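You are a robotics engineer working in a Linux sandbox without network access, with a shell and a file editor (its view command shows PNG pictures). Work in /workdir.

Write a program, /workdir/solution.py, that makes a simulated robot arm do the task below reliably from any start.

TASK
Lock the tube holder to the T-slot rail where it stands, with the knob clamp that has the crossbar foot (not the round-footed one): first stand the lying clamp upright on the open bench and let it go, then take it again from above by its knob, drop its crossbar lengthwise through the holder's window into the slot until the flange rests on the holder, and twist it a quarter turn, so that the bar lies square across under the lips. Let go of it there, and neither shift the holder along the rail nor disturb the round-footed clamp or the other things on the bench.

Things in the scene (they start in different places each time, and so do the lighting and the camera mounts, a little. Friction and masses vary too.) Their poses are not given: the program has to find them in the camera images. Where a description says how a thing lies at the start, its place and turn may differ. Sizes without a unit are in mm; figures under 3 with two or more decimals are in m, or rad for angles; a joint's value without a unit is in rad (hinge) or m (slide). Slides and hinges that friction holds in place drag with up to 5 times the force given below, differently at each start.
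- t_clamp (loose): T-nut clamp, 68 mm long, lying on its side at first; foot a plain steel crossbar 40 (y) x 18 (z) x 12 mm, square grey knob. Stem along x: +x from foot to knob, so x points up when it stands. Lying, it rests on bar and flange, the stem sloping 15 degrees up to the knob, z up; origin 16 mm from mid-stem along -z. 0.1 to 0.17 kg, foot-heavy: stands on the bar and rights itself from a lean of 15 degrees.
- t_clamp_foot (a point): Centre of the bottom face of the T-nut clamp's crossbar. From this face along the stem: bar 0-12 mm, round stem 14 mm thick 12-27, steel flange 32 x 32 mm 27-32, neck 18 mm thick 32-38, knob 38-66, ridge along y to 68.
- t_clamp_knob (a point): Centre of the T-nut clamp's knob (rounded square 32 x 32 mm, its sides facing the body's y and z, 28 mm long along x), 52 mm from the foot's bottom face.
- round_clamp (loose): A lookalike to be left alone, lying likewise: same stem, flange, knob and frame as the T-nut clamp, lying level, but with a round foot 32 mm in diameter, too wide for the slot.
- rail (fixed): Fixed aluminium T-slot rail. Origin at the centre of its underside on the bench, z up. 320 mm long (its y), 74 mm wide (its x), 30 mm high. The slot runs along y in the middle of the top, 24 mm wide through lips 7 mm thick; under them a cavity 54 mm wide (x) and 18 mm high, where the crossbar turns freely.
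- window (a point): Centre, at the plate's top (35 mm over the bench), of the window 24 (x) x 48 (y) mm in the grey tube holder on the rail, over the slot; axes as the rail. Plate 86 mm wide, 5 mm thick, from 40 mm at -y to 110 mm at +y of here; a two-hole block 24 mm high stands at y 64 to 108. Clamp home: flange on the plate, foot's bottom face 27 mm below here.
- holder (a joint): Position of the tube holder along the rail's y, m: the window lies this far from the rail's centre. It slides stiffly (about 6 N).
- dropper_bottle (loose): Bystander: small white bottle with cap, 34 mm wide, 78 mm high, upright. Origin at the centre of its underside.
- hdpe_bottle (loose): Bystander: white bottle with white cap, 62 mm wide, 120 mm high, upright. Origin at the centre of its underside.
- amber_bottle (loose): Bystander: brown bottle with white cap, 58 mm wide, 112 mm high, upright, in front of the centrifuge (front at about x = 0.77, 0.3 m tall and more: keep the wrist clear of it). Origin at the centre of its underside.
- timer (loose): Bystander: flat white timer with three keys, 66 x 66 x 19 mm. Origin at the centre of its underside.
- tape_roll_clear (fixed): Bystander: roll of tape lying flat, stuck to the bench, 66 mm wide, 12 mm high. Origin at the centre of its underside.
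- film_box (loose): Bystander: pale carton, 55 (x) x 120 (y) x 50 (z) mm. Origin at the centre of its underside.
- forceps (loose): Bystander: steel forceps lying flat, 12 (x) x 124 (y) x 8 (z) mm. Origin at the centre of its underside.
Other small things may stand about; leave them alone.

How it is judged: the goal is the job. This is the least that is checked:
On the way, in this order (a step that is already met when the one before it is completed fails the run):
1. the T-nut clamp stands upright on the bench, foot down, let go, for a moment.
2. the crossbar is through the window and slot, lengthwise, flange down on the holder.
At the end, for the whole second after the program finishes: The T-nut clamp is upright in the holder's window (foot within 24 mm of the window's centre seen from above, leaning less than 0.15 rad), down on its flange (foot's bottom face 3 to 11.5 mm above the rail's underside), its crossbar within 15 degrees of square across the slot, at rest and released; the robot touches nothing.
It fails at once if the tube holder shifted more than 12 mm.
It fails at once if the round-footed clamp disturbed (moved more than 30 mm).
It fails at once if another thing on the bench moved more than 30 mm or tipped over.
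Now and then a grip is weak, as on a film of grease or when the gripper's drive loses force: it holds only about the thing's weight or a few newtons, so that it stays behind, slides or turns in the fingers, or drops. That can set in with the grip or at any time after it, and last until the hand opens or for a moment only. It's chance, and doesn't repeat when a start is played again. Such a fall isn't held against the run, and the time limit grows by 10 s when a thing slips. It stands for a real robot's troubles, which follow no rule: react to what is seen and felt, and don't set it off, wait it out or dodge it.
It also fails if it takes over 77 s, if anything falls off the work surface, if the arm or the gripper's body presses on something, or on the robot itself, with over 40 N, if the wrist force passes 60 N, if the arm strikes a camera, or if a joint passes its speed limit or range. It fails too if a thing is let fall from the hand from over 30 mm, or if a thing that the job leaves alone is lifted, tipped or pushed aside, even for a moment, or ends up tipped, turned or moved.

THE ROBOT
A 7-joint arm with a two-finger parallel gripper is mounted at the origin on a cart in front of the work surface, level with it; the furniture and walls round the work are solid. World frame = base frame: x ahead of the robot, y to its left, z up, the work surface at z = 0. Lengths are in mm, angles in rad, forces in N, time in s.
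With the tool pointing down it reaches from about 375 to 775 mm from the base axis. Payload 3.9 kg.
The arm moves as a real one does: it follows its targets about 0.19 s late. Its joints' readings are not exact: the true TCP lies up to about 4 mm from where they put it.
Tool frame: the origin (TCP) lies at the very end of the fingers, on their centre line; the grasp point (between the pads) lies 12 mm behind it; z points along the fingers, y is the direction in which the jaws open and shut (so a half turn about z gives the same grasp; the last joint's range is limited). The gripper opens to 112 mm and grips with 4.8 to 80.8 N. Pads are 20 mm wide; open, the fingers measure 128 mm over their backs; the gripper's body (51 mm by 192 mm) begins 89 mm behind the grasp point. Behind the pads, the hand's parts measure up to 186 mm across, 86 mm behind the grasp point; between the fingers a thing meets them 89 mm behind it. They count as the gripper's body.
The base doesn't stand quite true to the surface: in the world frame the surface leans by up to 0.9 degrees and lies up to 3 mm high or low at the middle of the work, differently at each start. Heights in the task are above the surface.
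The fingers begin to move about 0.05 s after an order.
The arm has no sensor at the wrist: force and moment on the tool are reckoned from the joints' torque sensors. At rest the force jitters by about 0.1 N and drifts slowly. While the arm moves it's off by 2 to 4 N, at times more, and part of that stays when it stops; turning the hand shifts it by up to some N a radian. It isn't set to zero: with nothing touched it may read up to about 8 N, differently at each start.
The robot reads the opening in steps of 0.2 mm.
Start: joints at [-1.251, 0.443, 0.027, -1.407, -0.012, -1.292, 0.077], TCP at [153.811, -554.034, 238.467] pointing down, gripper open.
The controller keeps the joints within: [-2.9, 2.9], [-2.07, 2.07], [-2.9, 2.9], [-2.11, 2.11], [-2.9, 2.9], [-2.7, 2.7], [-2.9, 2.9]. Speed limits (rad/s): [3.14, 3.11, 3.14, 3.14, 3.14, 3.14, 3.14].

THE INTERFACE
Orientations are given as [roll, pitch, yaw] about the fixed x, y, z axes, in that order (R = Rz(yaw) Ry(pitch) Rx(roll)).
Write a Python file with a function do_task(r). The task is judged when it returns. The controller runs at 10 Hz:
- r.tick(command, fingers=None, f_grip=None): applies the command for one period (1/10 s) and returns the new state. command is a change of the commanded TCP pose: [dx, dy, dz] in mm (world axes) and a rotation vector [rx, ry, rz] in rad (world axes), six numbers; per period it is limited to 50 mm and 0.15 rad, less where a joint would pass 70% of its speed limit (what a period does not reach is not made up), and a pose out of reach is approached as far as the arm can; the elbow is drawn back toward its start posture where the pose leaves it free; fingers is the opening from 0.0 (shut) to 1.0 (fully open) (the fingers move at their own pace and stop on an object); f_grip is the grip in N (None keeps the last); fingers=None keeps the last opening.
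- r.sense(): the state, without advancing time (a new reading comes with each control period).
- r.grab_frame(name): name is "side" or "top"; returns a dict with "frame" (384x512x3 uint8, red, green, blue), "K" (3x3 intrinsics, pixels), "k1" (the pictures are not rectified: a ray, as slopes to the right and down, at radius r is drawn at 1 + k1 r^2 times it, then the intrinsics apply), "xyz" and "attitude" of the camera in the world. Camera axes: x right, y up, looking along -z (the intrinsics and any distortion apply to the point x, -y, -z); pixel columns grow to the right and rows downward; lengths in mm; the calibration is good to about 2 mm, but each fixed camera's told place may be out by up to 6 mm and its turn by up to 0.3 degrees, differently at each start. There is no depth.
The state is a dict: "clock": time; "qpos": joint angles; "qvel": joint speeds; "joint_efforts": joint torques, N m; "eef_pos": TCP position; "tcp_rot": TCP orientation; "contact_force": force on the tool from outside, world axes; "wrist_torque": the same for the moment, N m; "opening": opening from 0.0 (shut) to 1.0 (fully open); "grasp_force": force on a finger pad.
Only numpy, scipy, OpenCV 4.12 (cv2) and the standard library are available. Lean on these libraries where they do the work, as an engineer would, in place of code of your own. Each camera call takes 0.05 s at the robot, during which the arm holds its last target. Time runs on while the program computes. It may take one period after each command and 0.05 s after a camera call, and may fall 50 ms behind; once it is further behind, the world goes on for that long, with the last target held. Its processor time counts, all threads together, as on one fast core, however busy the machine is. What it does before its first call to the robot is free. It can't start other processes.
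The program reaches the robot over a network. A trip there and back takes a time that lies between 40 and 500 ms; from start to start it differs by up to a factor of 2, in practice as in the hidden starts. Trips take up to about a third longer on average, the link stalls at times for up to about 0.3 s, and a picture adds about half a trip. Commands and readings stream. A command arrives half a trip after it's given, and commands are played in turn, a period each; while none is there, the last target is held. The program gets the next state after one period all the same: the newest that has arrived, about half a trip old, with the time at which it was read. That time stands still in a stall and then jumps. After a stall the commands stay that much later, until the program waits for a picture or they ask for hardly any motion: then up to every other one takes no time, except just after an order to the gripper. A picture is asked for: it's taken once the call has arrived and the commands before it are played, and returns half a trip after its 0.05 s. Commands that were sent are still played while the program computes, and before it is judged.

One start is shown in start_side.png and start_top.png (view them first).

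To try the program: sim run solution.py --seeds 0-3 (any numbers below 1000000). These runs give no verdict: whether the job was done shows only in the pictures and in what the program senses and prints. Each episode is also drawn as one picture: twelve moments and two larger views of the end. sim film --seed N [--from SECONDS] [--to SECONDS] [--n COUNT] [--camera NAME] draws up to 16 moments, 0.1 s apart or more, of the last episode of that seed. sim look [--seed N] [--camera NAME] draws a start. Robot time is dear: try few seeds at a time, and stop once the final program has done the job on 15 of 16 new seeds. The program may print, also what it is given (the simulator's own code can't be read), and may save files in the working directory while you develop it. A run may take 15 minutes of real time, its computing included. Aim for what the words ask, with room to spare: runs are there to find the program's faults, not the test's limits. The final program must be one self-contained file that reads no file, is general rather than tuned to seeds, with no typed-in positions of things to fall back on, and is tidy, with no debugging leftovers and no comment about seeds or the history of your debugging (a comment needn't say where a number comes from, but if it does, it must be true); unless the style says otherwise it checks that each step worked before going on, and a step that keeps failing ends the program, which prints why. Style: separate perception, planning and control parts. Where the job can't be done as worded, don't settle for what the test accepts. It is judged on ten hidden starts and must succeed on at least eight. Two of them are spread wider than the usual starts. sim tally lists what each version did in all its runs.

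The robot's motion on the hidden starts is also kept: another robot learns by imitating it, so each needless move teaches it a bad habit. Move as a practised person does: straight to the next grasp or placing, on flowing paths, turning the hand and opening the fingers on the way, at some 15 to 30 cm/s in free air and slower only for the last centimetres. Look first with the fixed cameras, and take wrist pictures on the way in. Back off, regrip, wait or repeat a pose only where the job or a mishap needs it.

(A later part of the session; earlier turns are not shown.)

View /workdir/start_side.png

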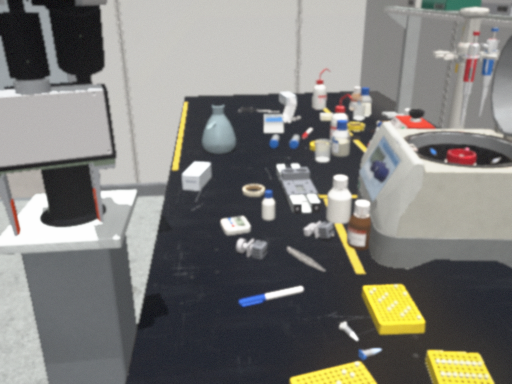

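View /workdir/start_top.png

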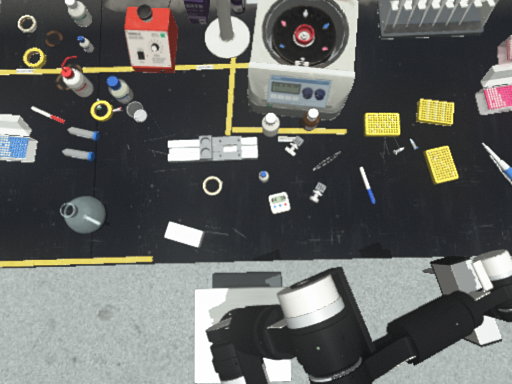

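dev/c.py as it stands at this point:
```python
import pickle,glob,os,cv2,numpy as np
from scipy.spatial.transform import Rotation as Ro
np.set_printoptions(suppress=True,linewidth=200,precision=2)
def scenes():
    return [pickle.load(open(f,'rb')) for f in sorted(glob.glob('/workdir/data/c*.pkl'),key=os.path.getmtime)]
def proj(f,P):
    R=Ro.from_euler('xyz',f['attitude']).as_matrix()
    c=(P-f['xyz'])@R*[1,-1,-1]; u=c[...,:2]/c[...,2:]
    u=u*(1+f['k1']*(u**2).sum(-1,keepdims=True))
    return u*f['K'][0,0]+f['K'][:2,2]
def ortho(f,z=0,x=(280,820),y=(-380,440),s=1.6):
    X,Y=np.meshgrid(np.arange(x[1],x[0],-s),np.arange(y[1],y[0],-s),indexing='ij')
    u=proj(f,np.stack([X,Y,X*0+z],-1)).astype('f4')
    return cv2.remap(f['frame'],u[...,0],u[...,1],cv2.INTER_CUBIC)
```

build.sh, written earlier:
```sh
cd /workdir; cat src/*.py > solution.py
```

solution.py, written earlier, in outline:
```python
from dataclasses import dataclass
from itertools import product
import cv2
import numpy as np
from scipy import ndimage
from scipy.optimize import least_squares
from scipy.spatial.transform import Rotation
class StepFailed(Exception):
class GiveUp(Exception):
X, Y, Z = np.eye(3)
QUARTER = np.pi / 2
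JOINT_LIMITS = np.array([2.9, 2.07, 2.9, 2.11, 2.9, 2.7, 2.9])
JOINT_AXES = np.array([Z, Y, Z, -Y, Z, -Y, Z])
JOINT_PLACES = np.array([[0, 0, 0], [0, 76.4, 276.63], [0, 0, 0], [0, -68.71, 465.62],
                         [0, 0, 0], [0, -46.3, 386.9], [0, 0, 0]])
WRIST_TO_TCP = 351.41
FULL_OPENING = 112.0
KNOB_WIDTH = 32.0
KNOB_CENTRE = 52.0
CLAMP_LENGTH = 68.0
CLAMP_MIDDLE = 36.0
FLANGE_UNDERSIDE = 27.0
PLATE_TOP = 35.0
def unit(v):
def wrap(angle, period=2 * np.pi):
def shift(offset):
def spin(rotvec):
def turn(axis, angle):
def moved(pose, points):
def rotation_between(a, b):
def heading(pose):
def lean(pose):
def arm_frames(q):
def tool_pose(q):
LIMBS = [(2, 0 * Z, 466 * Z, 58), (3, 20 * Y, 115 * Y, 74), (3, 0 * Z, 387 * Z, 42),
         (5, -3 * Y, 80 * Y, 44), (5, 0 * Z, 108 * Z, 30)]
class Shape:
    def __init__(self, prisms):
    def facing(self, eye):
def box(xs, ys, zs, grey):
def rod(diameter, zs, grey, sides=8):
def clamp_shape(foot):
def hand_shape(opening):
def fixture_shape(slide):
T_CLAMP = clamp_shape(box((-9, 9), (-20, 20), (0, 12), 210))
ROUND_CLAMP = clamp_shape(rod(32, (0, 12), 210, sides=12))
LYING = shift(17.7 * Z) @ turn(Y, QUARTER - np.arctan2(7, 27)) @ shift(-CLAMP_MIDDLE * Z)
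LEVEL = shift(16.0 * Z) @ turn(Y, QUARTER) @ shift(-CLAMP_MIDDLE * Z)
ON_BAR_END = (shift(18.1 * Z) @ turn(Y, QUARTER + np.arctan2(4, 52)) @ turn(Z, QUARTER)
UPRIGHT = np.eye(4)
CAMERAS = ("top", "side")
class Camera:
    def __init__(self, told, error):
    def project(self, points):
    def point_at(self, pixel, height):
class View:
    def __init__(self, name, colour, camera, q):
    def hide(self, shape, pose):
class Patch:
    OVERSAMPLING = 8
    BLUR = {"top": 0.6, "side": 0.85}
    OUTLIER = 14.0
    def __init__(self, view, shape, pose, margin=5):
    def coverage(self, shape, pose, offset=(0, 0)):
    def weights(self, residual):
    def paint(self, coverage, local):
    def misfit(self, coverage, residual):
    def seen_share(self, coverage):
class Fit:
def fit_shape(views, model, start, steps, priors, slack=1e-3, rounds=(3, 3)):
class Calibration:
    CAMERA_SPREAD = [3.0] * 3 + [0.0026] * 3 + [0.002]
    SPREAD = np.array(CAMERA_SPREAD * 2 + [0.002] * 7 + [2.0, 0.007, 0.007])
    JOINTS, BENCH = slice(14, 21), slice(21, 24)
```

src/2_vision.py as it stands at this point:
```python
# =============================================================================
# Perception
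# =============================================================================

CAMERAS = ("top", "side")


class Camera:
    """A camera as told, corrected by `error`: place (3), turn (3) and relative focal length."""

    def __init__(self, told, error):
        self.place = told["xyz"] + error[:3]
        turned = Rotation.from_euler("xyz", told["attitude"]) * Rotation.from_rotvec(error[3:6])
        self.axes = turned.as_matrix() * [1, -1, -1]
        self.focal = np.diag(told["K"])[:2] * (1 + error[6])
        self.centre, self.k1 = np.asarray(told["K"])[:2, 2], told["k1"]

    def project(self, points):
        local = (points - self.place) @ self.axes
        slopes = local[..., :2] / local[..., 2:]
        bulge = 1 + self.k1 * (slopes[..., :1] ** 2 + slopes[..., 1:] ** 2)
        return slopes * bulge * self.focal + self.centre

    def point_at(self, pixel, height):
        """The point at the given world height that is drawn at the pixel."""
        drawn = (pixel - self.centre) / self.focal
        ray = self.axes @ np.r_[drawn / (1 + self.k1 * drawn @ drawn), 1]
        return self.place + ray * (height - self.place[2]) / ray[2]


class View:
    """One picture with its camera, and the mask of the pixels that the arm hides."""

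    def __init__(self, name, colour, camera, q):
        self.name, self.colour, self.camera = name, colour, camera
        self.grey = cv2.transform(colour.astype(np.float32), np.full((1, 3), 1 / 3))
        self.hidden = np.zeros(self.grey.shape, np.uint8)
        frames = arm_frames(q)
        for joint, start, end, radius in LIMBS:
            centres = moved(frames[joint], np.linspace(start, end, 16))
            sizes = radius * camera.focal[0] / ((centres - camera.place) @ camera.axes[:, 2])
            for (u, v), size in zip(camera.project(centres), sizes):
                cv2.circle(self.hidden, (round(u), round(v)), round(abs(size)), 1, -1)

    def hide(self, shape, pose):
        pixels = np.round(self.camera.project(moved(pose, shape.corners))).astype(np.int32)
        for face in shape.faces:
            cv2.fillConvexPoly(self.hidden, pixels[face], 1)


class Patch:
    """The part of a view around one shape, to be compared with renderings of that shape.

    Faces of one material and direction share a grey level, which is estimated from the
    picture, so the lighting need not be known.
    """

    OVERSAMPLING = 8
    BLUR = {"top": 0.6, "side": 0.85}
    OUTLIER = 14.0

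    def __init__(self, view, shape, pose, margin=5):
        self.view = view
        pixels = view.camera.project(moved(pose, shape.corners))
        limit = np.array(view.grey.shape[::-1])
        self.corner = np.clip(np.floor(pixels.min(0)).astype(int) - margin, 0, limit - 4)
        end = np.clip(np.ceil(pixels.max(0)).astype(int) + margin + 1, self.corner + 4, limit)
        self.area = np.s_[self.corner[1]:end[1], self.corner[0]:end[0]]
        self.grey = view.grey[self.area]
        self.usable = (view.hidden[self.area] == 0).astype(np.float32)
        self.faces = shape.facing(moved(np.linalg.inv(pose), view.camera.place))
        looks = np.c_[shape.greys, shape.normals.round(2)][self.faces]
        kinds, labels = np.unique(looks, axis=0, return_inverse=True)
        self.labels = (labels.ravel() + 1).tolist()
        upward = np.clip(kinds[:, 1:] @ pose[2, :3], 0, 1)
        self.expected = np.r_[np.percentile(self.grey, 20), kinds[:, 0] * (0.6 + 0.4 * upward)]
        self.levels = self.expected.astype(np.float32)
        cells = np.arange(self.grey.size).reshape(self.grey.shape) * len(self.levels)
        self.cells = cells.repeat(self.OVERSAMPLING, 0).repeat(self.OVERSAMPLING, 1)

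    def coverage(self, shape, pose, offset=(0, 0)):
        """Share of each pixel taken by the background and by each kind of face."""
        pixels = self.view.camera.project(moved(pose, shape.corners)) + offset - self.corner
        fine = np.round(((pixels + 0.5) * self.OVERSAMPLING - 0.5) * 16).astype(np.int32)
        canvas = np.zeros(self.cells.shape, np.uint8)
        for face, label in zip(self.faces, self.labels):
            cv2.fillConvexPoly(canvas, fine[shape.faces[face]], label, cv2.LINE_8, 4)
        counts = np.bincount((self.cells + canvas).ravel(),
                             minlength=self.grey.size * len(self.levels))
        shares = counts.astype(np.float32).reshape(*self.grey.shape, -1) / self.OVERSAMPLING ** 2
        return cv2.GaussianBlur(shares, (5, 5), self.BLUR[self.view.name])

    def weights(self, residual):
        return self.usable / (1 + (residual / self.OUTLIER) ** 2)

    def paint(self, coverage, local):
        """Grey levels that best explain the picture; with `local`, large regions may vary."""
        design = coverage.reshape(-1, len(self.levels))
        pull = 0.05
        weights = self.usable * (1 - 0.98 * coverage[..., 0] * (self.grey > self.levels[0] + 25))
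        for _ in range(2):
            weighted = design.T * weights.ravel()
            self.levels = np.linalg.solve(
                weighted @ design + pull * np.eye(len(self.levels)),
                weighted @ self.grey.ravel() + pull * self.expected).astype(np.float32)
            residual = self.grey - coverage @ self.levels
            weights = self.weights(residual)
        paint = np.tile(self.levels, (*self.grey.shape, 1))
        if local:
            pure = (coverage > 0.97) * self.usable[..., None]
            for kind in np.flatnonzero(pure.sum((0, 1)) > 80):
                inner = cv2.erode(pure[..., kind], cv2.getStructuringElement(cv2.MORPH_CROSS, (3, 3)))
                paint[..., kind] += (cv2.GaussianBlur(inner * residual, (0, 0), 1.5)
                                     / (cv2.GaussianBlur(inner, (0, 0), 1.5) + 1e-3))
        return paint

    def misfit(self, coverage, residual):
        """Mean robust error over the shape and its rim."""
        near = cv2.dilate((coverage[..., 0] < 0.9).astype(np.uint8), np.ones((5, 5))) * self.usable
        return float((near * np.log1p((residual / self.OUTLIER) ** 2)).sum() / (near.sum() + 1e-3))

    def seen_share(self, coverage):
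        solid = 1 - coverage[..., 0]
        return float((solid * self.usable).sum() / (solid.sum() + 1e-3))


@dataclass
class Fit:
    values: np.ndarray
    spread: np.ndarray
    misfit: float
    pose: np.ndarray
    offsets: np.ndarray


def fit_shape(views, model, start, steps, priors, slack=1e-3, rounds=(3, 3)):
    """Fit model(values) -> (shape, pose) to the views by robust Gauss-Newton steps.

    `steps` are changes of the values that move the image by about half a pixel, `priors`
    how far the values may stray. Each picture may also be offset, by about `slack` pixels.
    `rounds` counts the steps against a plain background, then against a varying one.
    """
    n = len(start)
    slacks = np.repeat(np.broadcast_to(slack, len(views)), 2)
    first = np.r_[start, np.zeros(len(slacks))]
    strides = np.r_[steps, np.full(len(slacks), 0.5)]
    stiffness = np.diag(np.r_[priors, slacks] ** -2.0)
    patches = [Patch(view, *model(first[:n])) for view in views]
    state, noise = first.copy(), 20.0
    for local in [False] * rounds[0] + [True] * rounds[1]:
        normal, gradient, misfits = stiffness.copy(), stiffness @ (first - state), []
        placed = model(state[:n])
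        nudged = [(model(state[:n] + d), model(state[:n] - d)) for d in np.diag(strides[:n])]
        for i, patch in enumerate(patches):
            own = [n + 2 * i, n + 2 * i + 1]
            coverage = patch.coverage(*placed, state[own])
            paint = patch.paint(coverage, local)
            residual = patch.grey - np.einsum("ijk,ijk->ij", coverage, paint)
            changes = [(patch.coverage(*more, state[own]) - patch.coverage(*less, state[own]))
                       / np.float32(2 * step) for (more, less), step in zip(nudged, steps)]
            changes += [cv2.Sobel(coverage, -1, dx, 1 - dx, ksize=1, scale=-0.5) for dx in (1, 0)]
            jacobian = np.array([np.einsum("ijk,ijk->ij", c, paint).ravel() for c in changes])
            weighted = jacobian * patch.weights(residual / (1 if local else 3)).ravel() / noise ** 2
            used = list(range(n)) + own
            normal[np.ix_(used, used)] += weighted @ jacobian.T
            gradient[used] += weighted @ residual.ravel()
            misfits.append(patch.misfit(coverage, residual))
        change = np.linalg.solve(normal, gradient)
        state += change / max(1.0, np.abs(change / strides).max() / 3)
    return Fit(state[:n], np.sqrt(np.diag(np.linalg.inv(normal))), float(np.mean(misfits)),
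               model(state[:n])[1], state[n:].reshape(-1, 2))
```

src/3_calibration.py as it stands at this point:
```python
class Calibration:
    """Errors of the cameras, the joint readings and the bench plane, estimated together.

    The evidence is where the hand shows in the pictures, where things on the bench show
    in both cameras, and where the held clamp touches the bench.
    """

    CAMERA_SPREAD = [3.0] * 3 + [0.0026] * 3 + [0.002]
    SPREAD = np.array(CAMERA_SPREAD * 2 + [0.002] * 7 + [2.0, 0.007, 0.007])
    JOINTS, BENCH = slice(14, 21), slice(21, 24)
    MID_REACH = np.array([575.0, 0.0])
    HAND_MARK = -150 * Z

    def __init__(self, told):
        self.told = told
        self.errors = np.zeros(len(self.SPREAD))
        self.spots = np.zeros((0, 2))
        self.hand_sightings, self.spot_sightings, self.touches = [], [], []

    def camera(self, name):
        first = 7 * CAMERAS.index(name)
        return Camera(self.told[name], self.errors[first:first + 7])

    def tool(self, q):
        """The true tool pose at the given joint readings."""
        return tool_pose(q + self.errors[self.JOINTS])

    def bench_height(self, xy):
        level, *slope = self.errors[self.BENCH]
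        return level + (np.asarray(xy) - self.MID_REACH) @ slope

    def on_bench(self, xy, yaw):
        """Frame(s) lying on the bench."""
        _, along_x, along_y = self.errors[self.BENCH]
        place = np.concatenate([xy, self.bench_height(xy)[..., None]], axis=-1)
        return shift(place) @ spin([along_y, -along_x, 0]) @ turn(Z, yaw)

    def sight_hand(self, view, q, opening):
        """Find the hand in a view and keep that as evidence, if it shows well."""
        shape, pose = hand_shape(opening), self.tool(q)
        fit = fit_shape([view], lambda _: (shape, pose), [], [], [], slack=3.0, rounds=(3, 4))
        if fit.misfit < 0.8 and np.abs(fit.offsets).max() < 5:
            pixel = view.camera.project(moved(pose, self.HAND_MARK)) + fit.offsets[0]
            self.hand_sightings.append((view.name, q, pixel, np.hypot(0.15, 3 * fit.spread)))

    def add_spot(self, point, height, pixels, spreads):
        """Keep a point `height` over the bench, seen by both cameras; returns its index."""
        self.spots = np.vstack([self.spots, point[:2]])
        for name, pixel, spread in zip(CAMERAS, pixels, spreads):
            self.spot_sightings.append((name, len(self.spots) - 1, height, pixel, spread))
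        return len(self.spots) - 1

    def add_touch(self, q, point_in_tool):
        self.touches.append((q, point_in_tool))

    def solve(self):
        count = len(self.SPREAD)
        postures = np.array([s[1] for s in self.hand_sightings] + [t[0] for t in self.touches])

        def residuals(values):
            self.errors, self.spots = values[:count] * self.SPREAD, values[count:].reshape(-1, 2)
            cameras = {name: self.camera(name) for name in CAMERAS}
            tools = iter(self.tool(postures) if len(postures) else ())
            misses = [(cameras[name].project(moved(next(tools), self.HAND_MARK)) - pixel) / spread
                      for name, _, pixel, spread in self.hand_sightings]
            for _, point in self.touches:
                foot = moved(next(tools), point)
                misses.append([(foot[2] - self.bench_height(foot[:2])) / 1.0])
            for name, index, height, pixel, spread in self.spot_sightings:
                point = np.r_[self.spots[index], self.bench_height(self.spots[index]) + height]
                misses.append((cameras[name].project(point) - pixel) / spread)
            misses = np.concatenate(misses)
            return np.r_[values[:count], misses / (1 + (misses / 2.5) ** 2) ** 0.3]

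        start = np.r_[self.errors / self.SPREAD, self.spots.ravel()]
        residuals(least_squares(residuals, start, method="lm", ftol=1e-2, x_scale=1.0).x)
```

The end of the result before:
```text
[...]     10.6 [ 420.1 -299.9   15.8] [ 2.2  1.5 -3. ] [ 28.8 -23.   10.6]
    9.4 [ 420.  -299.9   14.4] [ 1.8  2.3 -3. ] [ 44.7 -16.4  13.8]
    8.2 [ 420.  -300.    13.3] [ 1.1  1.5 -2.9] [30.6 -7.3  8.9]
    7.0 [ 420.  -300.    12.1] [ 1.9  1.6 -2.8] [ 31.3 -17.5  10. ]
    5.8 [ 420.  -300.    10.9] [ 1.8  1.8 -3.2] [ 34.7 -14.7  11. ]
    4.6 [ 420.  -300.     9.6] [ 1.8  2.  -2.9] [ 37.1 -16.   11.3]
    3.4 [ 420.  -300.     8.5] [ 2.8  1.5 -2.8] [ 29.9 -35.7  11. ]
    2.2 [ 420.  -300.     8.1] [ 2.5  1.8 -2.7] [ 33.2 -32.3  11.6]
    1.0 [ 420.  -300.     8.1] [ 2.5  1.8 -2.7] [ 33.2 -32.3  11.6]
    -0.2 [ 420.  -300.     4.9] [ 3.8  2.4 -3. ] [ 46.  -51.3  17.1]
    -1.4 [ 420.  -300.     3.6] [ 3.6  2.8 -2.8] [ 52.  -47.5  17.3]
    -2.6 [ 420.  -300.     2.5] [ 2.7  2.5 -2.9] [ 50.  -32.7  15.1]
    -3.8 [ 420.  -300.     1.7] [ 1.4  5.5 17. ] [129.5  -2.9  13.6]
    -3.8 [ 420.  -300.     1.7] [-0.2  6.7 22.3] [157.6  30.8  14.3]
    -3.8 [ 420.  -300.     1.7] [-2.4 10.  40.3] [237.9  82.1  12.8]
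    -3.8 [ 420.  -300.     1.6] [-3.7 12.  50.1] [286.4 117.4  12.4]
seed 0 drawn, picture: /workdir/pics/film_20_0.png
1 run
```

```bash
cd /workdir; ls data/kin*; cat > dev/v5.py <<'E'
from c import *
d=pickle.load(open('data/c261.973.pkl','rb'))
out=[]
for n,(x0,y0,w,h) in (('top',(240,0,150,150)),('side',(340,110,172,172))):
    f=d[n][0];k=860/w;im=cv2.resize(f['frame'][y0:y0+h,x0:x0+w],None,fx=k,fy=k,interpolation=cv2.INTER_CUBIC)
    for y,c in((-40,(255,0,0)),(-280,(0,255,0))):
        P=np.array([[780,y,0],[770,y,70],[770,y,110],[830,y,230],[1000,y,230]]);u=((proj(f,P)-[x0,y0]+.5)*k).astype('i4')
        cv2.polylines(im,[u],False,c,1)
        for p in u:cv2.circle(im,tuple(p.tolist()),4,c,-1)
    out.append(im)
cv2.imwrite('pics/a.png',np.hstack(out)[...,::-1])
E
python3 dev/v5.py
```

View /workdir/pics/a.png

```text
data/kin.pkl
```

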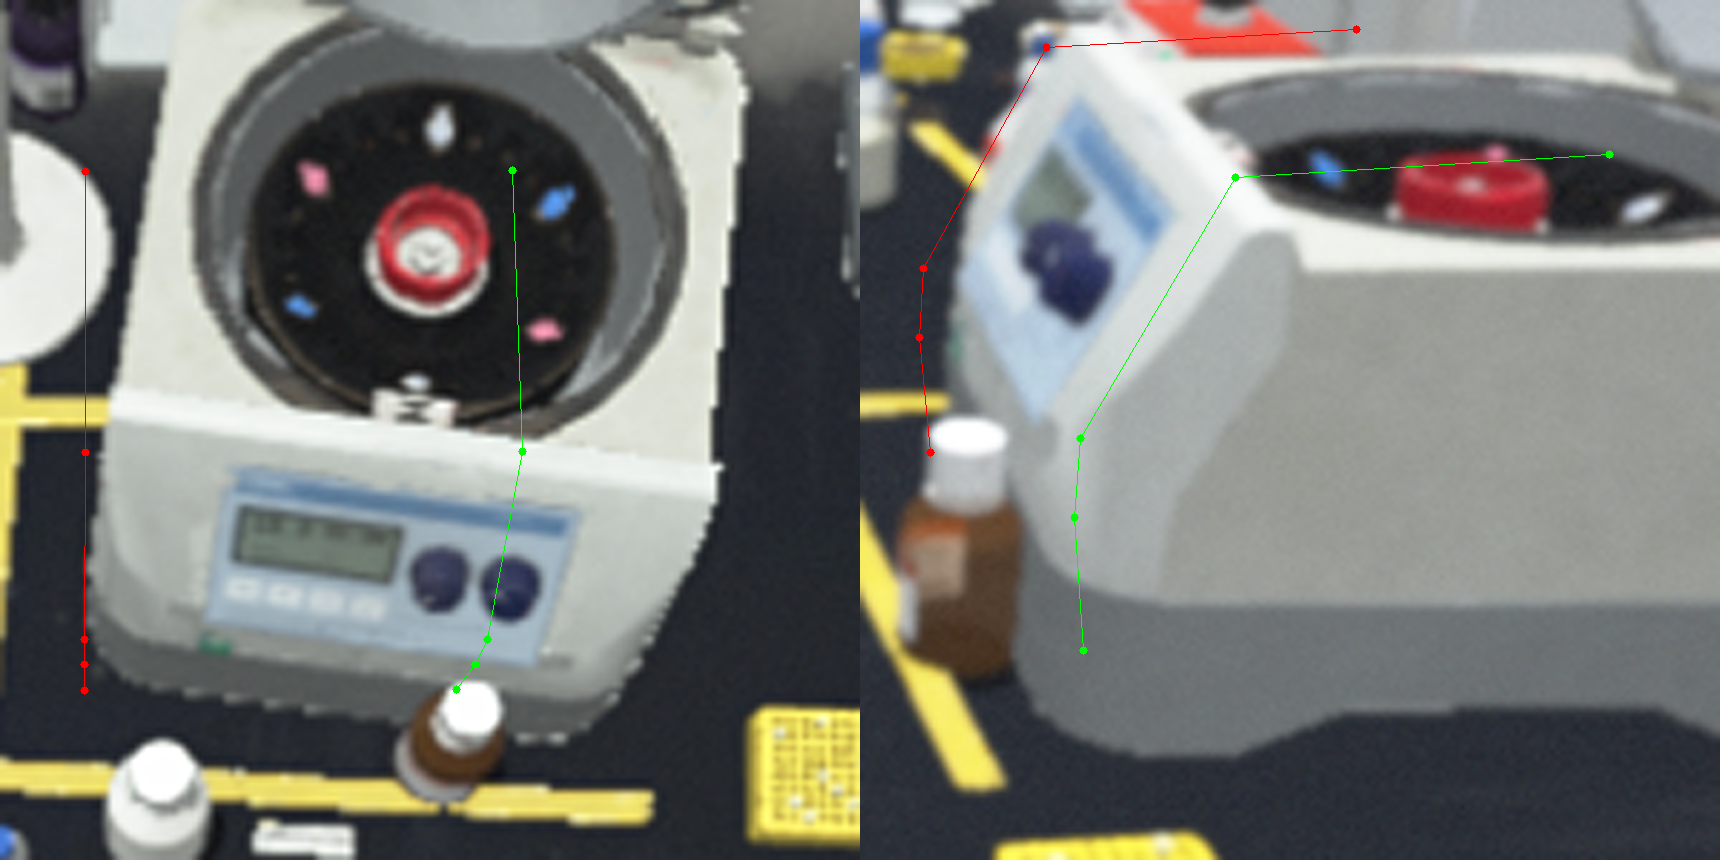

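```bash
cd /workdir; cat > src/2_vision.py <<'E'
# =============================================================================
# Perception
# =============================================================================

CAMERAS = ("top", "side")


def disc(radius):
    return cv2.getStructuringElement(cv2.MORPH_ELLIPSE, (2 * radius + 1, 2 * radius + 1))


class Camera:
    """A camera as told, corrected by `error`: place (3), turn (3) and relative focal length."""

    def __init__(self, told, error):
        self.place = told["xyz"] + error[:3]
        turned = Rotation.from_euler("xyz", told["attitude"]) * Rotation.from_rotvec(error[3:6])
        self.axes = turned.as_matrix() * [1, -1, -1]
        self.focal = np.diag(told["K"])[:2] * (1 + error[6])
        self.centre, self.k1 = np.asarray(told["K"])[:2, 2], told["k1"]

    def depth(self, points):
        return (points - self.place) @ self.axes[:, 2]

    def project(self, points):
        local = (points - self.place) @ self.axes
        slopes = local[..., :2] / local[..., 2:]
        bulge = 1 + self.k1 * (slopes[..., :1] ** 2 + slopes[..., 1:] ** 2)
        return slopes * bulge * self.focal + self.centre

    def point_at(self, pixel, height):
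        """The point at the given world height that is drawn at the pixel."""
        drawn = (pixel - self.centre) / self.focal
        ray = self.axes @ np.r_[drawn / (1 + self.k1 * drawn @ drawn), 1]
        return self.place + ray * (height - self.place[2]) / ray[2]


class View:
    """One picture, with its camera and the arm's readings at that moment."""

    def __init__(self, name, colour, camera, q, opening):
        self.name, self.colour, self.camera = name, colour, camera
        self.q, self.opening = q, opening
        self.grey = cv2.transform(colour.astype(np.float32), np.full((1, 3), 1 / 3))
        self.hidden = np.zeros(self.grey.shape, np.uint8)
        self.backdrop = None

    def sample(self, image, points):
        """Values of an image of this view at a 2-D array of world points."""
        return cv2.remap(image, self.camera.project(points).astype(np.float32), None,
                         cv2.INTER_LINEAR)

    def hide_arm(self, subject):
        """Mark, afresh, the pixels where the arm is in front of the point `subject`."""
        self.hidden[:] = 0
        frames = arm_frames(self.q)
        for joint, start, end, radius in LIMBS:
            centres = moved(frames[joint], np.linspace(start, end, 16))
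            for (u, v), depth in zip(self.camera.project(centres), self.camera.depth(centres)):
                if radius < depth < self.camera.depth(subject):
                    size = round(radius * self.camera.focal[0] / depth)
                    cv2.circle(self.hidden, (round(u), round(v)), size, 1, -1)

    def silhouette(self, shape, pose):
        mask = np.zeros_like(self.hidden)
        pixels = np.round(self.camera.project(moved(pose, shape.corners)) * 16).astype(np.int32)
        for face in shape.faces:
            cv2.fillConvexPoly(mask, pixels[face], 1, cv2.LINE_8, 4)
        return mask

    def bench_level(self):
        """Grey level of the dark bench, carried on under the things that stand on it."""
        dark = cv2.morphologyEx(cv2.blur(self.grey, (5, 5)), cv2.MORPH_OPEN, np.ones((41, 41)))
        usual = np.percentile(self.grey, 28)
        return cv2.blur(np.clip(dark, usual - 8, usual + 20), (15, 15))

    def foreground(self):
        """Mask of what is neither bench nor scratch."""
        bright = self.colour.max(2) - self.bench_level() > 36
        return cv2.medianBlur(bright.astype(np.uint8), 3)


class Patch:
    """The part of a view around one shape, to be compared with renderings of that shape.

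    Faces of one material and direction share a grey level, which is estimated from the
    picture, so the lighting need not be known. Level 0 is the gain of the background.
    """

    OVERSAMPLING = 6
    BLUR = {"top": 0.6, "side": 0.85}
    GREY_NOISE, EDGE_NOISE = 12.0, 0.25

    def __init__(self, view, shape, pose, margin=7):
        self.view = view
        pixels = view.camera.project(moved(pose, shape.corners))
        limit = np.array(view.grey.shape[::-1])
        self.corner = np.clip(np.floor(pixels.min(0)).astype(int) - margin, 0, limit - 4)
        end = np.clip(np.ceil(pixels.max(0)).astype(int) + margin + 1, self.corner + 4, limit)
        self.area = np.s_[self.corner[1]:end[1], self.corner[0]:end[0]]
        self.grey = view.grey[self.area]
        self.usable = (view.hidden[self.area] == 0).astype(np.float32)
        self.faces = shape.facing(moved(np.linalg.inv(pose), view.camera.place))
        looks = np.c_[shape.greys, shape.normals.round(2)][self.faces]
        kinds, labels = np.unique(looks, axis=0, return_inverse=True)
        self.labels = (labels.ravel() + 1).tolist()
        upward = np.clip(kinds[:, 1:] @ pose[2, :3], 0, 1)
        dark = np.percentile(self.grey, 20) + 1
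        self.expected = np.float32([dark, *(kinds[:, 0] * (0.6 + 0.4 * upward))])
        self.levels = self.expected
        self.texture = np.ones((*self.grey.shape, len(self.levels)), np.float32)
        if view.backdrop is not None:
            self.texture[..., 0] = view.backdrop[self.area] / dark
        cells = np.arange(self.grey.size).reshape(self.grey.shape) * len(self.levels)
        self.cells = cells.repeat(self.OVERSAMPLING, 0).repeat(self.OVERSAMPLING, 1)

    def coverage(self, shape, pose, offset=(0, 0)):
        """Share of each pixel taken by the background and by each kind of face."""
        pixels = self.view.camera.project(moved(pose, shape.corners)) + offset - self.corner
        fine = np.round(((pixels + 0.5) * self.OVERSAMPLING - 0.5) * 16).astype(np.int32)
        canvas = np.zeros(self.cells.shape, np.uint8)
        for face, label in zip(self.faces, self.labels):
            cv2.fillConvexPoly(canvas, fine[shape.faces[face]], label, cv2.LINE_8, 4)
        counts = np.bincount((self.cells + canvas).ravel(), minlength=self.texture.size)
        shares = counts.astype(np.float32).reshape(self.texture.shape) / self.OVERSAMPLING ** 2
        return cv2.GaussianBlur(shares, (5, 5), self.BLUR[self.view.name])

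    def seek(self, coverage, slack):
        """The whole-pixel offset at which the rendering's edges best meet the picture's."""
        def edges(image):
            slopes = np.dstack(np.gradient(image))
            return slopes / (np.linalg.norm(slopes, axis=2, keepdims=True) + 20)

        reach = min(round(2.5 * slack), 6)
        picture = np.pad(edges(self.grey), [(reach, reach), (reach, reach), (0, 0)])
        rendering = edges((coverage * self.texture) @ self.expected) * self.usable[..., None]
        scores = cv2.matchTemplate(picture, rendering, cv2.TM_CCORR) + 1e-3
        offsets = np.dstack(np.meshgrid(*[np.arange(-reach, reach + 1)] * 2)).reshape(-1, 2)
        return offsets[np.argmax(scores.ravel() / (1 + 0.02 * (offsets ** 2).sum(1) / slack ** 2))]

    def compare(self, coverage, local):
        """Grey levels that best explain the picture, the residuals and their noise.

        With `local`, the levels of large regions may vary, as with shadows and clutter.
        """
        design = (coverage * self.texture).reshape(-1, len(self.levels))
        pull = (0.12 * self.expected + 3) ** -2.0
        weights = self.usable / 30 ** 2
        if self.view.backdrop is None:
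            weights = weights * ((coverage[..., 0] < 0.9) | (self.grey < self.levels[0] + 25))
        for _ in range(2):
            weighted = design.T * weights.ravel()
            self.levels = np.linalg.solve(weighted @ design + np.diag(pull),
                                          weighted @ self.grey.ravel() + pull * self.expected)
            residual = self.grey - (design @ self.levels).reshape(self.grey.shape)
            weights = self.usable / (4 * self.GREY_NOISE ** 2 + residual ** 2)
        paint = self.texture * self.levels
        if local:
            pure = (coverage > 0.97) * self.usable[..., None]
            for kind in np.flatnonzero(pure.sum((0, 1)) > 80):
                inner = cv2.erode(pure[..., kind], disc(1))
                paint[..., kind] += (cv2.GaussianBlur(inner * residual, (0, 0), 1.5)
                                     / (cv2.GaussianBlur(inner, (0, 0), 1.5) + 1e-3))
        rendering = np.einsum("ijk,ijk->ij", coverage, paint)
        noise = self.GREY_NOISE + self.EDGE_NOISE * np.hypot(*np.gradient(rendering))
        return paint, self.grey - rendering, noise

    def misfit(self, coverage, errors):
        """Mean robust error over the shape and its rim."""
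        near = cv2.dilate((coverage[..., 0] < 0.8).astype(np.uint8), disc(1)) * self.usable
        return float(((near * np.log1p(errors ** 2)).sum() + 1) / (near.sum() + 1))


@dataclass
class Fit:
    shape: Shape
    pose: np.ndarray
    values: np.ndarray
    offsets: np.ndarray     # per view, pixels
    spreads: np.ndarray     # how sharply each view alone places the shape, pixels
    misfits: np.ndarray     # per view


def fit_shape(views, model, start=(), steps=(), priors=(), slack=1e-3, rounds=(3, 2)):
    """Fit model(values) -> (shape, pose) to the views by robust Gauss-Newton steps.

    `steps` are changes of the values that move the image by about half a pixel, `priors`
    how far the values may stray. Each picture may also be offset, by about `slack` pixels.
    `rounds` counts the steps against a plain background, then against a varying one.
    """
    n = len(start)
    slacks = np.broadcast_to(slack, len(views))
    first = np.r_[start, np.zeros(2 * len(views))]
    strides = np.r_[steps, np.full(2 * len(views), 0.5)]
    stiffness = np.diag(np.r_[priors, slacks.repeat(2)] ** -2.0)
    placed = model(first[:n])
    patches = [Patch(view, *placed) for view in views]
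    state = np.concatenate([start] + [patch.seek(patch.coverage(*placed), s) if s >= 1 else (0, 0)
                                      for patch, s in zip(patches, slacks)]).astype(float)
    for local in [False] * rounds[0] + [True] * rounds[1]:
        normal, gradient = stiffness.copy(), stiffness @ (first - state)
        misfits, spreads = [], []
        nudged = [(model(state[:n] + d), model(state[:n] - d)) for d in np.diag(strides[:n])]
        for i, patch in enumerate(patches):
            own = [n + 2 * i, n + 2 * i + 1]
            coverage = patch.coverage(*placed, state[own])
            paint, residual, noise = patch.compare(coverage, local)
            changes = [(patch.coverage(*more, state[own]) - patch.coverage(*less, state[own]))
                       / np.float32(2 * step) for (more, less), step in zip(nudged, steps)]
            changes += [cv2.Sobel(coverage, -1, dx, 1 - dx, ksize=1, scale=-0.5) for dx in (1, 0)]
            jacobian = np.array([np.einsum("ijk,ijk->ij", c, paint).ravel() for c in changes])
            weighted = jacobian * (patch.usable / (noise ** 2 + residual ** 2 / 2)).ravel()
            information = weighted @ jacobian.T
            used = list(range(n)) + own
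            normal[np.ix_(used, used)] += information
            gradient[used] += weighted @ residual.ravel()
            misfits.append(patch.misfit(coverage, residual / noise))
            spreads.append(np.diag(np.linalg.inv(information[n:, n:] + 0.01 * np.eye(2))) ** 0.5)
        change = 1.25 * np.linalg.solve(normal, gradient)
        state += change / max(1.0, np.abs(change / strides).max() / 3)
        placed = model(state[:n])
    return Fit(*placed, state[:n], state[n:].reshape(-1, 2), np.array(spreads), np.array(misfits))


E
python3 - <<'E'
p='/workdir/src/3_calibration.py';s=open(p).read()
a=s.index('    def sight_hand');b=s.index('    def add_touch')
s=s[:a]+'''    def sight_hand(self, view):
        """Find the hand in a view and keep that as evidence, if it shows well."""
        shape, pose = hand_shape(view.opening), self.tool(view.q)
        mark = moved(pose, self.HAND_MARK)
        view.hide_arm(mark)
        known = sum(name == view.name for name, *_ in self.hand_sightings) >= 2
        fit = fit_shape([view], lambda _: (shape, pose), slack=1.0 if known else 2.5, rounds=(1, 4))
        if fit.misfits[0] < 0.9 and fit.spreads.max() < 0.5:
            pixel = view.camera.project(mark) + fit.offsets[0]
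            self.hand_sightings.append((view.name, view.q, pixel, self.pixel_spreads(fit)[0]))

    @staticmethod
    def pixel_spreads(fit):
        return np.hypot(0.15, 2.5 * fit.spreads)

    def add_spot(self, views, fit, mark):
        """Keep where both views show the point `mark` of a thing fitted on the bench."""
        point = moved(fit.pose, mark)
        index, height = len(self.spots), point[2] - self.bench_height(point[:2])
        self.spots = np.vstack([self.spots, point[:2]])
        for view, offset, spread in zip(views, fit.offsets, self.pixel_spreads(fit)):
            pixel = view.camera.project(point) + offset
            self.spot_sightings.append((view.name, index, height, pixel, spread))
        return index, np.linalg.inv(self.on_bench(point[:2], 0.0)) @ fit.pose

    def spot_pose(self, spot):
        """Pose, by the present calibration, of a thing kept with add_spot."""
        index, relative = spot
        return self.on_bench(self.spots[index], 0.0) @ relative

'''+s[b:]
open(p,'w').write(s)
E
cat > src/4_scene.py <<'E'
class BenchGrid:
    """Square cells over the bench within the arm's reach."""

    CELL = 5.0
    ORIGIN = np.array([315.0, -800.0])
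    XY = ORIGIN + CELL * np.dstack(np.mgrid[:130, :300])
    WORK = (np.linalg.norm(XY, axis=2) < 800) & (np.abs(XY[..., 1]) < 480)

    @classmethod
    def points(cls, calibration, height):
        return np.dstack([cls.XY, calibration.bench_height(cls.XY) + height])

    @classmethod
    def cells(cls, xy):
        index = np.rint((xy - cls.ORIGIN) / cls.CELL).astype(int)
        return tuple(np.clip(index[..., i], 0, cls.XY.shape[i] - 1) for i in (0, 1))


def find_fixture(views, calibration):
    """Fit rail and holder; the fit's pose is that of the window's centre."""
    top = views[0]
    plan = top.sample(top.grey - top.bench_level(), BenchGrid.points(calibration, 25.0))
    bright = np.clip(plan / 70, 0, 1)
    around = BenchGrid.CELL * np.dstack(np.mgrid[-38:39, -38:39])
    yaws, scores = np.radians(np.arange(-90, 90, 3)), []
    for yaw in yaws:
        outside = (np.abs(around @ turn(Z, yaw)[:2, :2]) - [40, 160]).max(2)
        inner, rim = outside < 0, (outside > 3) & (outside < 20)
        scores.append(cv2.filter2D(bright, -1, inner / inner.sum() - rim / rim.sum()))
    scores = np.array(scores) * BenchGrid.WORK
    best, *cell = np.unravel_index(scores.argmax(), scores.shape)
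    if scores.max() < 0.55:
        raise GiveUp("the rail is not to be seen")

    def model(values):
        *xy, yaw, slide = values
        return fixture_shape(slide), calibration.on_bench(xy, yaw) @ shift([0, slide, PLATE_TOP])

    def misfit(values):
        patch = Patch(top, *model(values))
        coverage = patch.coverage(*model(values))
        _, residual, noise = patch.compare(coverage, local=False)
        return patch.misfit(coverage, residual / noise)

    tuning = dict(steps=[1.5, 1.5, 0.012, 1.5], priors=[10, 10, 0.1, 20])
    fits = []
    for yaw in (yaws[best], yaws[best] + np.pi):
        guesses = [[*BenchGrid.XY[tuple(cell)], yaw, slide] for slide in range(-125, 70, 10)]
        fits.append(fit_shape([top], model, min(guesses, key=misfit), rounds=(5, 0), **tuning))
    rough = min(fits, key=lambda fit: fit.misfits[0])
    return fit_shape(views, model, rough.values, slack=[1e-3, 2.5], rounds=(2, 3), **tuning)


def find_clamps(views, calibration, fixture):
    """Fit the T-nut clamp and the round-footed one, as they lie at the start."""
    top = views[0]
    allowed = np.zeros_like(top.hidden)
    outline = top.camera.project(BenchGrid.points(calibration, 20.0)[BenchGrid.WORK])
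    cv2.fillConvexPoly(allowed, cv2.convexHull(outline.astype(np.int32)), 1)
    left, up, width, height = cv2.boundingRect(allowed)
    area = np.s_[up:up + height, left:left + width]
    allowed[top.silhouette(fixture.shape, fixture.pose) > 0] = 0

    picture = np.sqrt(top.grey[area])
    yaws, scores = np.radians(np.arange(0, 360, 12)), []
    for yaw in yaws:
        pose = calibration.on_bench(calibration.MID_REACH, yaw) @ LYING
        patch = Patch(top, T_CLAMP, pose, margin=3)
        coverage = patch.coverage(T_CLAMP, pose)
        near = cv2.dilate((coverage[..., 0] < 0.6).astype(np.float32), disc(2))
        near /= near.sum()
        template = np.sqrt(coverage @ np.r_[np.median(picture) ** 2, patch.expected[1:]])
        template -= (template * near).sum()
        middle = top.camera.project(moved(pose, CLAMP_MIDDLE * Z)) - patch.corner
        mean, square, overlap = (
            cv2.filter2D(image, -1, kernel, anchor=(round(middle[0]), round(middle[1])))
            for image, kernel in [(picture, near), (picture ** 2, near), (picture, near * template)])
        scores.append(overlap / np.sqrt((square - mean ** 2 + 0.5) * (near * template ** 2).sum()))
    peaks, turns = np.max(scores, 0) * allowed[area], yaws[np.argmax(scores, 0)]

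    def fit(shape, posture, start, cameras, **options):
        return fit_shape(cameras, lambda v: (shape, calibration.on_bench(v[:2], v[2]) @ posture),
                         start, [1.5, 1.5, 0.06], [8, 8, 0.4], **options)

    candidates = []
    for _ in range(2):
        _, score, _, (u, v) = cv2.minMaxLoc(peaks)
        if score < 0.55:
            raise GiveUp("the two clamps are not to be seen")
        cv2.circle(peaks, (u, v), 11, 0, -1)
        start = [*top.camera.point_at(np.array([left + u, up + v]), 18.0)[:2], turns[v, u]]
        candidates.append([
            fit(*kind, fit(*kind, start, [top], rounds=(3, 0)).values, views,
                slack=[1e-3, 1.0], rounds=(2, 2))
            for kind in [(T_CLAMP, LYING), (ROUND_CLAMP, LEVEL)]])
    (first_t, first_round), (second_t, second_round) = candidates
    return min([(first_t, second_round), (second_t, first_round)],
               key=lambda pair: sum(each.misfits.sum() for each in pair))


E
sh dev/build.sh
cat > dev/p.py <<'E'
import sys;sys.path.insert(0,'/workdir')
from c import *
import time,solution as S
from solution import *
tiles=[]
of=S.fit_shape;L=[]
def ff(*a,**k):
    r=of(*a,**k);L.append(r);return r
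S.fit_shape=ff
om=cv2.minMaxLoc;PK=[]
def mm(p):
    PK.append((p,om(p)[1]));return om(p)
cv2.minMaxLoc=mm
def tile(v,F,i,w,h):
    p=Patch(v,F.shape,F.pose,4);c=p.coverage(F.shape,F.pose,F.offsets[i]);_,r,n=p.compare(c,0)
    im=np.vstack([p.grey,p.grey-r]).clip(0,255).astype('u1');k=min(w/im.shape[1],h/im.shape[0])*.99;im=cv2.resize(im,None,fx=k,fy=k,interpolation=1);o=np.zeros((h,w),'u1');o[:im.shape[0],:im.shape[1]]=im;return o
for k,d in enumerate(scenes()):
    C=Calibration({n:d[n][0] for n in CAMERAS});t=[time.time()]
    V=[View(n,d[n][0]['frame'],C.camera(n),d['s']['qpos'],112) for n in CAMERAS]
    F=find_fixture(V,C);t.append(time.time());T=[tile(V[0],F,0,300,210),tile(V[1],F,1,130,210)]
    C.add_spot(V,F,[0,10,-5]);C.solve()
    for v in V:v.camera=C.camera(v.name)
    t.append(time.time());L.clear();PK.clear()
    a,b=find_clamps(V,C,F);t.append(time.time())
    m=[l.misfits.sum() for l in L[1::2]]
    print(k,F.values,F.offsets[1],F.misfits,'|',a.values,a.offsets[1],b.offsets[1],np.array(m),round(abs(m[0]+m[3]-m[1]-m[2]),2),np.array([PK[0][1],PK[1][1],PK[1][0].max()]),np.diff(t))
    tiles.append(np.hstack(T+[tile(V[i],f,i,115,210) for f in(a,b) for i in(0,1)]))
cv2.imwrite('pics/a.png',np.vstack([np.hstack(tiles[i:i+2]) for i in range(0,18,2)]))
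E
export OPENBLAS_NUM_THREADS=1; python3 dev/p.py
```

View /workdir/pics/a.png

```text
0 [488.41 247.71   0.27 -37.11] [2.54 1.59] [0.34 0.62] | [ 501.97 -212.02    2.05] [0.9  1.21] [1.06 1.23] [0.44 1.52 1.5  0.51] 2.07 [0.93 0.84 0.7 ] [0.61 0.03 0.41]
1 [562.43 243.48  -0.29   5.69] [-2.52 -1.41] [0.33 0.75] | [520.87 -88.83   1.99] [0.84 1.05] [0.78 1.49] [0.4  1.42 1.59 0.35] 2.25 [0.92 0.85 0.72] [0.56 0.03 0.39]
2 [670.09 158.     0.22 -18.93] [-2.66 -2.27] [0.64 0.7 ] | [ 518.62 -252.03    2.89] [1.89 2.34] [1.47 2.9 ] [0.68 1.53 1.73 0.47] 2.11 [0.91 0.84 0.72] [0.51 0.03 0.4 ]
3 [632.14  93.96   0.05 -56.3 ] [0.96 1.21] [0.44 0.82] | [ 572.44 -182.51    4.6 ] [-0.23  0.08] [0.19 1.18] [0.65 1.34 1.66 0.72] 1.63 [0.9  0.81 0.72] [0.46 0.02 0.38]
4 [553.5  247.73  -0.17 -65.48] [-1.29 -2.64] [0.35 0.92] | [ 569.68 -310.84    2.78] [2.45 3.24] [1.46 2.04] [0.68 1.63 1.62 0.66] 1.91 [0.9  0.84 0.74] [0.49 0.03 0.41]
5 [606.   260.59  -0.26 -11.07] [ 0.44 -0.49] [0.37 0.63] | [558.94 -95.89   4.38] [ 0.99 -0.05] [ 1.2  -0.13] [0.73 1.33 1.57 0.5 ] 1.67 [0.94 0.85 0.69] [0.57 0.02 0.42]
6 [649.83 178.66  -0.08  23.62] [ 1.23 -1.41] [0.41 0.61] | [ 507.92 -180.43    4.79] [-0.99 -1.34] [-1.01 -0.52] [0.69 1.48 1.47 0.71] 1.54 [0.9  0.83 0.72] [0.54 0.02 0.39]
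7 [643.54  96.78  -0.17 -38.23] [-2.44 -1.65] [0.44 0.67] | [ 446.43 -190.95   -0.01] [0.24 1.47] [0.21 1.34] [0.6  1.17 1.29 0.55] 1.31 [0.91 0.86 0.7 ] [0.57 0.03 0.43]
8 [614.67 255.24   0.16  12.4 ] [0.6  1.58] [0.42 0.7 ] | [ 539.31 -186.61    5.36] [ 0.45 -0.31] [ 0.81 -0.77] [0.77 1.29 1.39 0.59] 1.32 [0.9  0.85 0.73] [0.6  0.02 0.44]
9 [554.27 247.64  -0.19 -11.86] [-4.21  0.27] [0.55 0.54] | [659.11 -98.92   0.77] [-0.13  0.41] [-0.45 -0.35] [0.83 1.52 1.65 0.45] 1.89 [0.89 0.87 0.71] [0.6  0.04 0.4 ]
10 [656.92 136.85  -0.21 -18.69] [-0.77 -2.35] [0.27 0.5 ] | [ 489.52 -220.64    1.33] [0.21 0.66] [0.1  0.87] [0.55 1.37 1.39 0.51] 1.7 [0.91 0.86 0.71] [0.52 0.02 0.4 ]
11 [632.89 237.74   0.12 -16.23] [-2.96  0.34] [0.42 0.72] | [ 505.25 -239.39    0.38] [ 1.07 -1.  ] [ 1.06 -0.77] [0.62 1.44 1.62 0.54] 1.89 [0.92 0.86 0.74] [0.53 0.03 0.41]
12 [599.66 122.8   -0.28 -53.77] [ 2.63 -1.04] [0.4  0.63] | [ 510.2  -303.34    3.02] [ 0.64 -0.2 ] [0.34 0.34] [0.52 1.45 1.63 0.42] 2.13 [0.89 0.84 0.73] [0.55 0.03 0.45]
13 [585.17 157.36   0.22  -6.61] [-1.03  1.81] [0.26 0.77] | [ 535.71 -265.07    3.41] [1.18 0.32] [ 0.07 -2.8 ] [0.77 1.34 1.6  1.93] 0.24 [0.89 0.72 0.7 ] [0.56 0.02 0.43]
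14 [705.53 110.39   0.13   0.67] [-2.5  -0.53] [0.37 0.84] | [ 388.07 -206.99    2.1 ] [ 0.46 -0.2 ] [0.28 0.12] [0.43 1.55 1.69 0.81] 2.01 [0.92 0.87 0.74] [0.5  0.03 0.39]
15 [575.07 115.93  -0.09  -8.44] [ 1.13 -0.54] [0.48 0.71] | [ 580.79 -231.64    5.52] [-0.74 -0.99] [-0.21 -0.26] [0.74 1.33 1.52 0.78] 1.33 [0.91 0.88 0.72] [0.5  0.03 0.4 ]
16 [625.79  30.56  -0.09 -46.26] [0.41 0.7 ] [0.49 0.67] | [ 430.28 -230.14    0.59] [0.05 1.85] [0.4  1.48] [0.5  1.28 1.16 0.65] 1.3 [0.9  0.81 0.73] [0.5  0.02 0.38]
17 [548.85 140.97  -0.27 -14.08] [0.19 0.51] [0.34 0.78] | [534.38 -81.89   3.04] [-0.91  0.58] [0.07 2.39] [1.71 0.7  1.7  1.53] 0.84 [0.86 0.73 0.73] [0.53 0.02 0.39]
```

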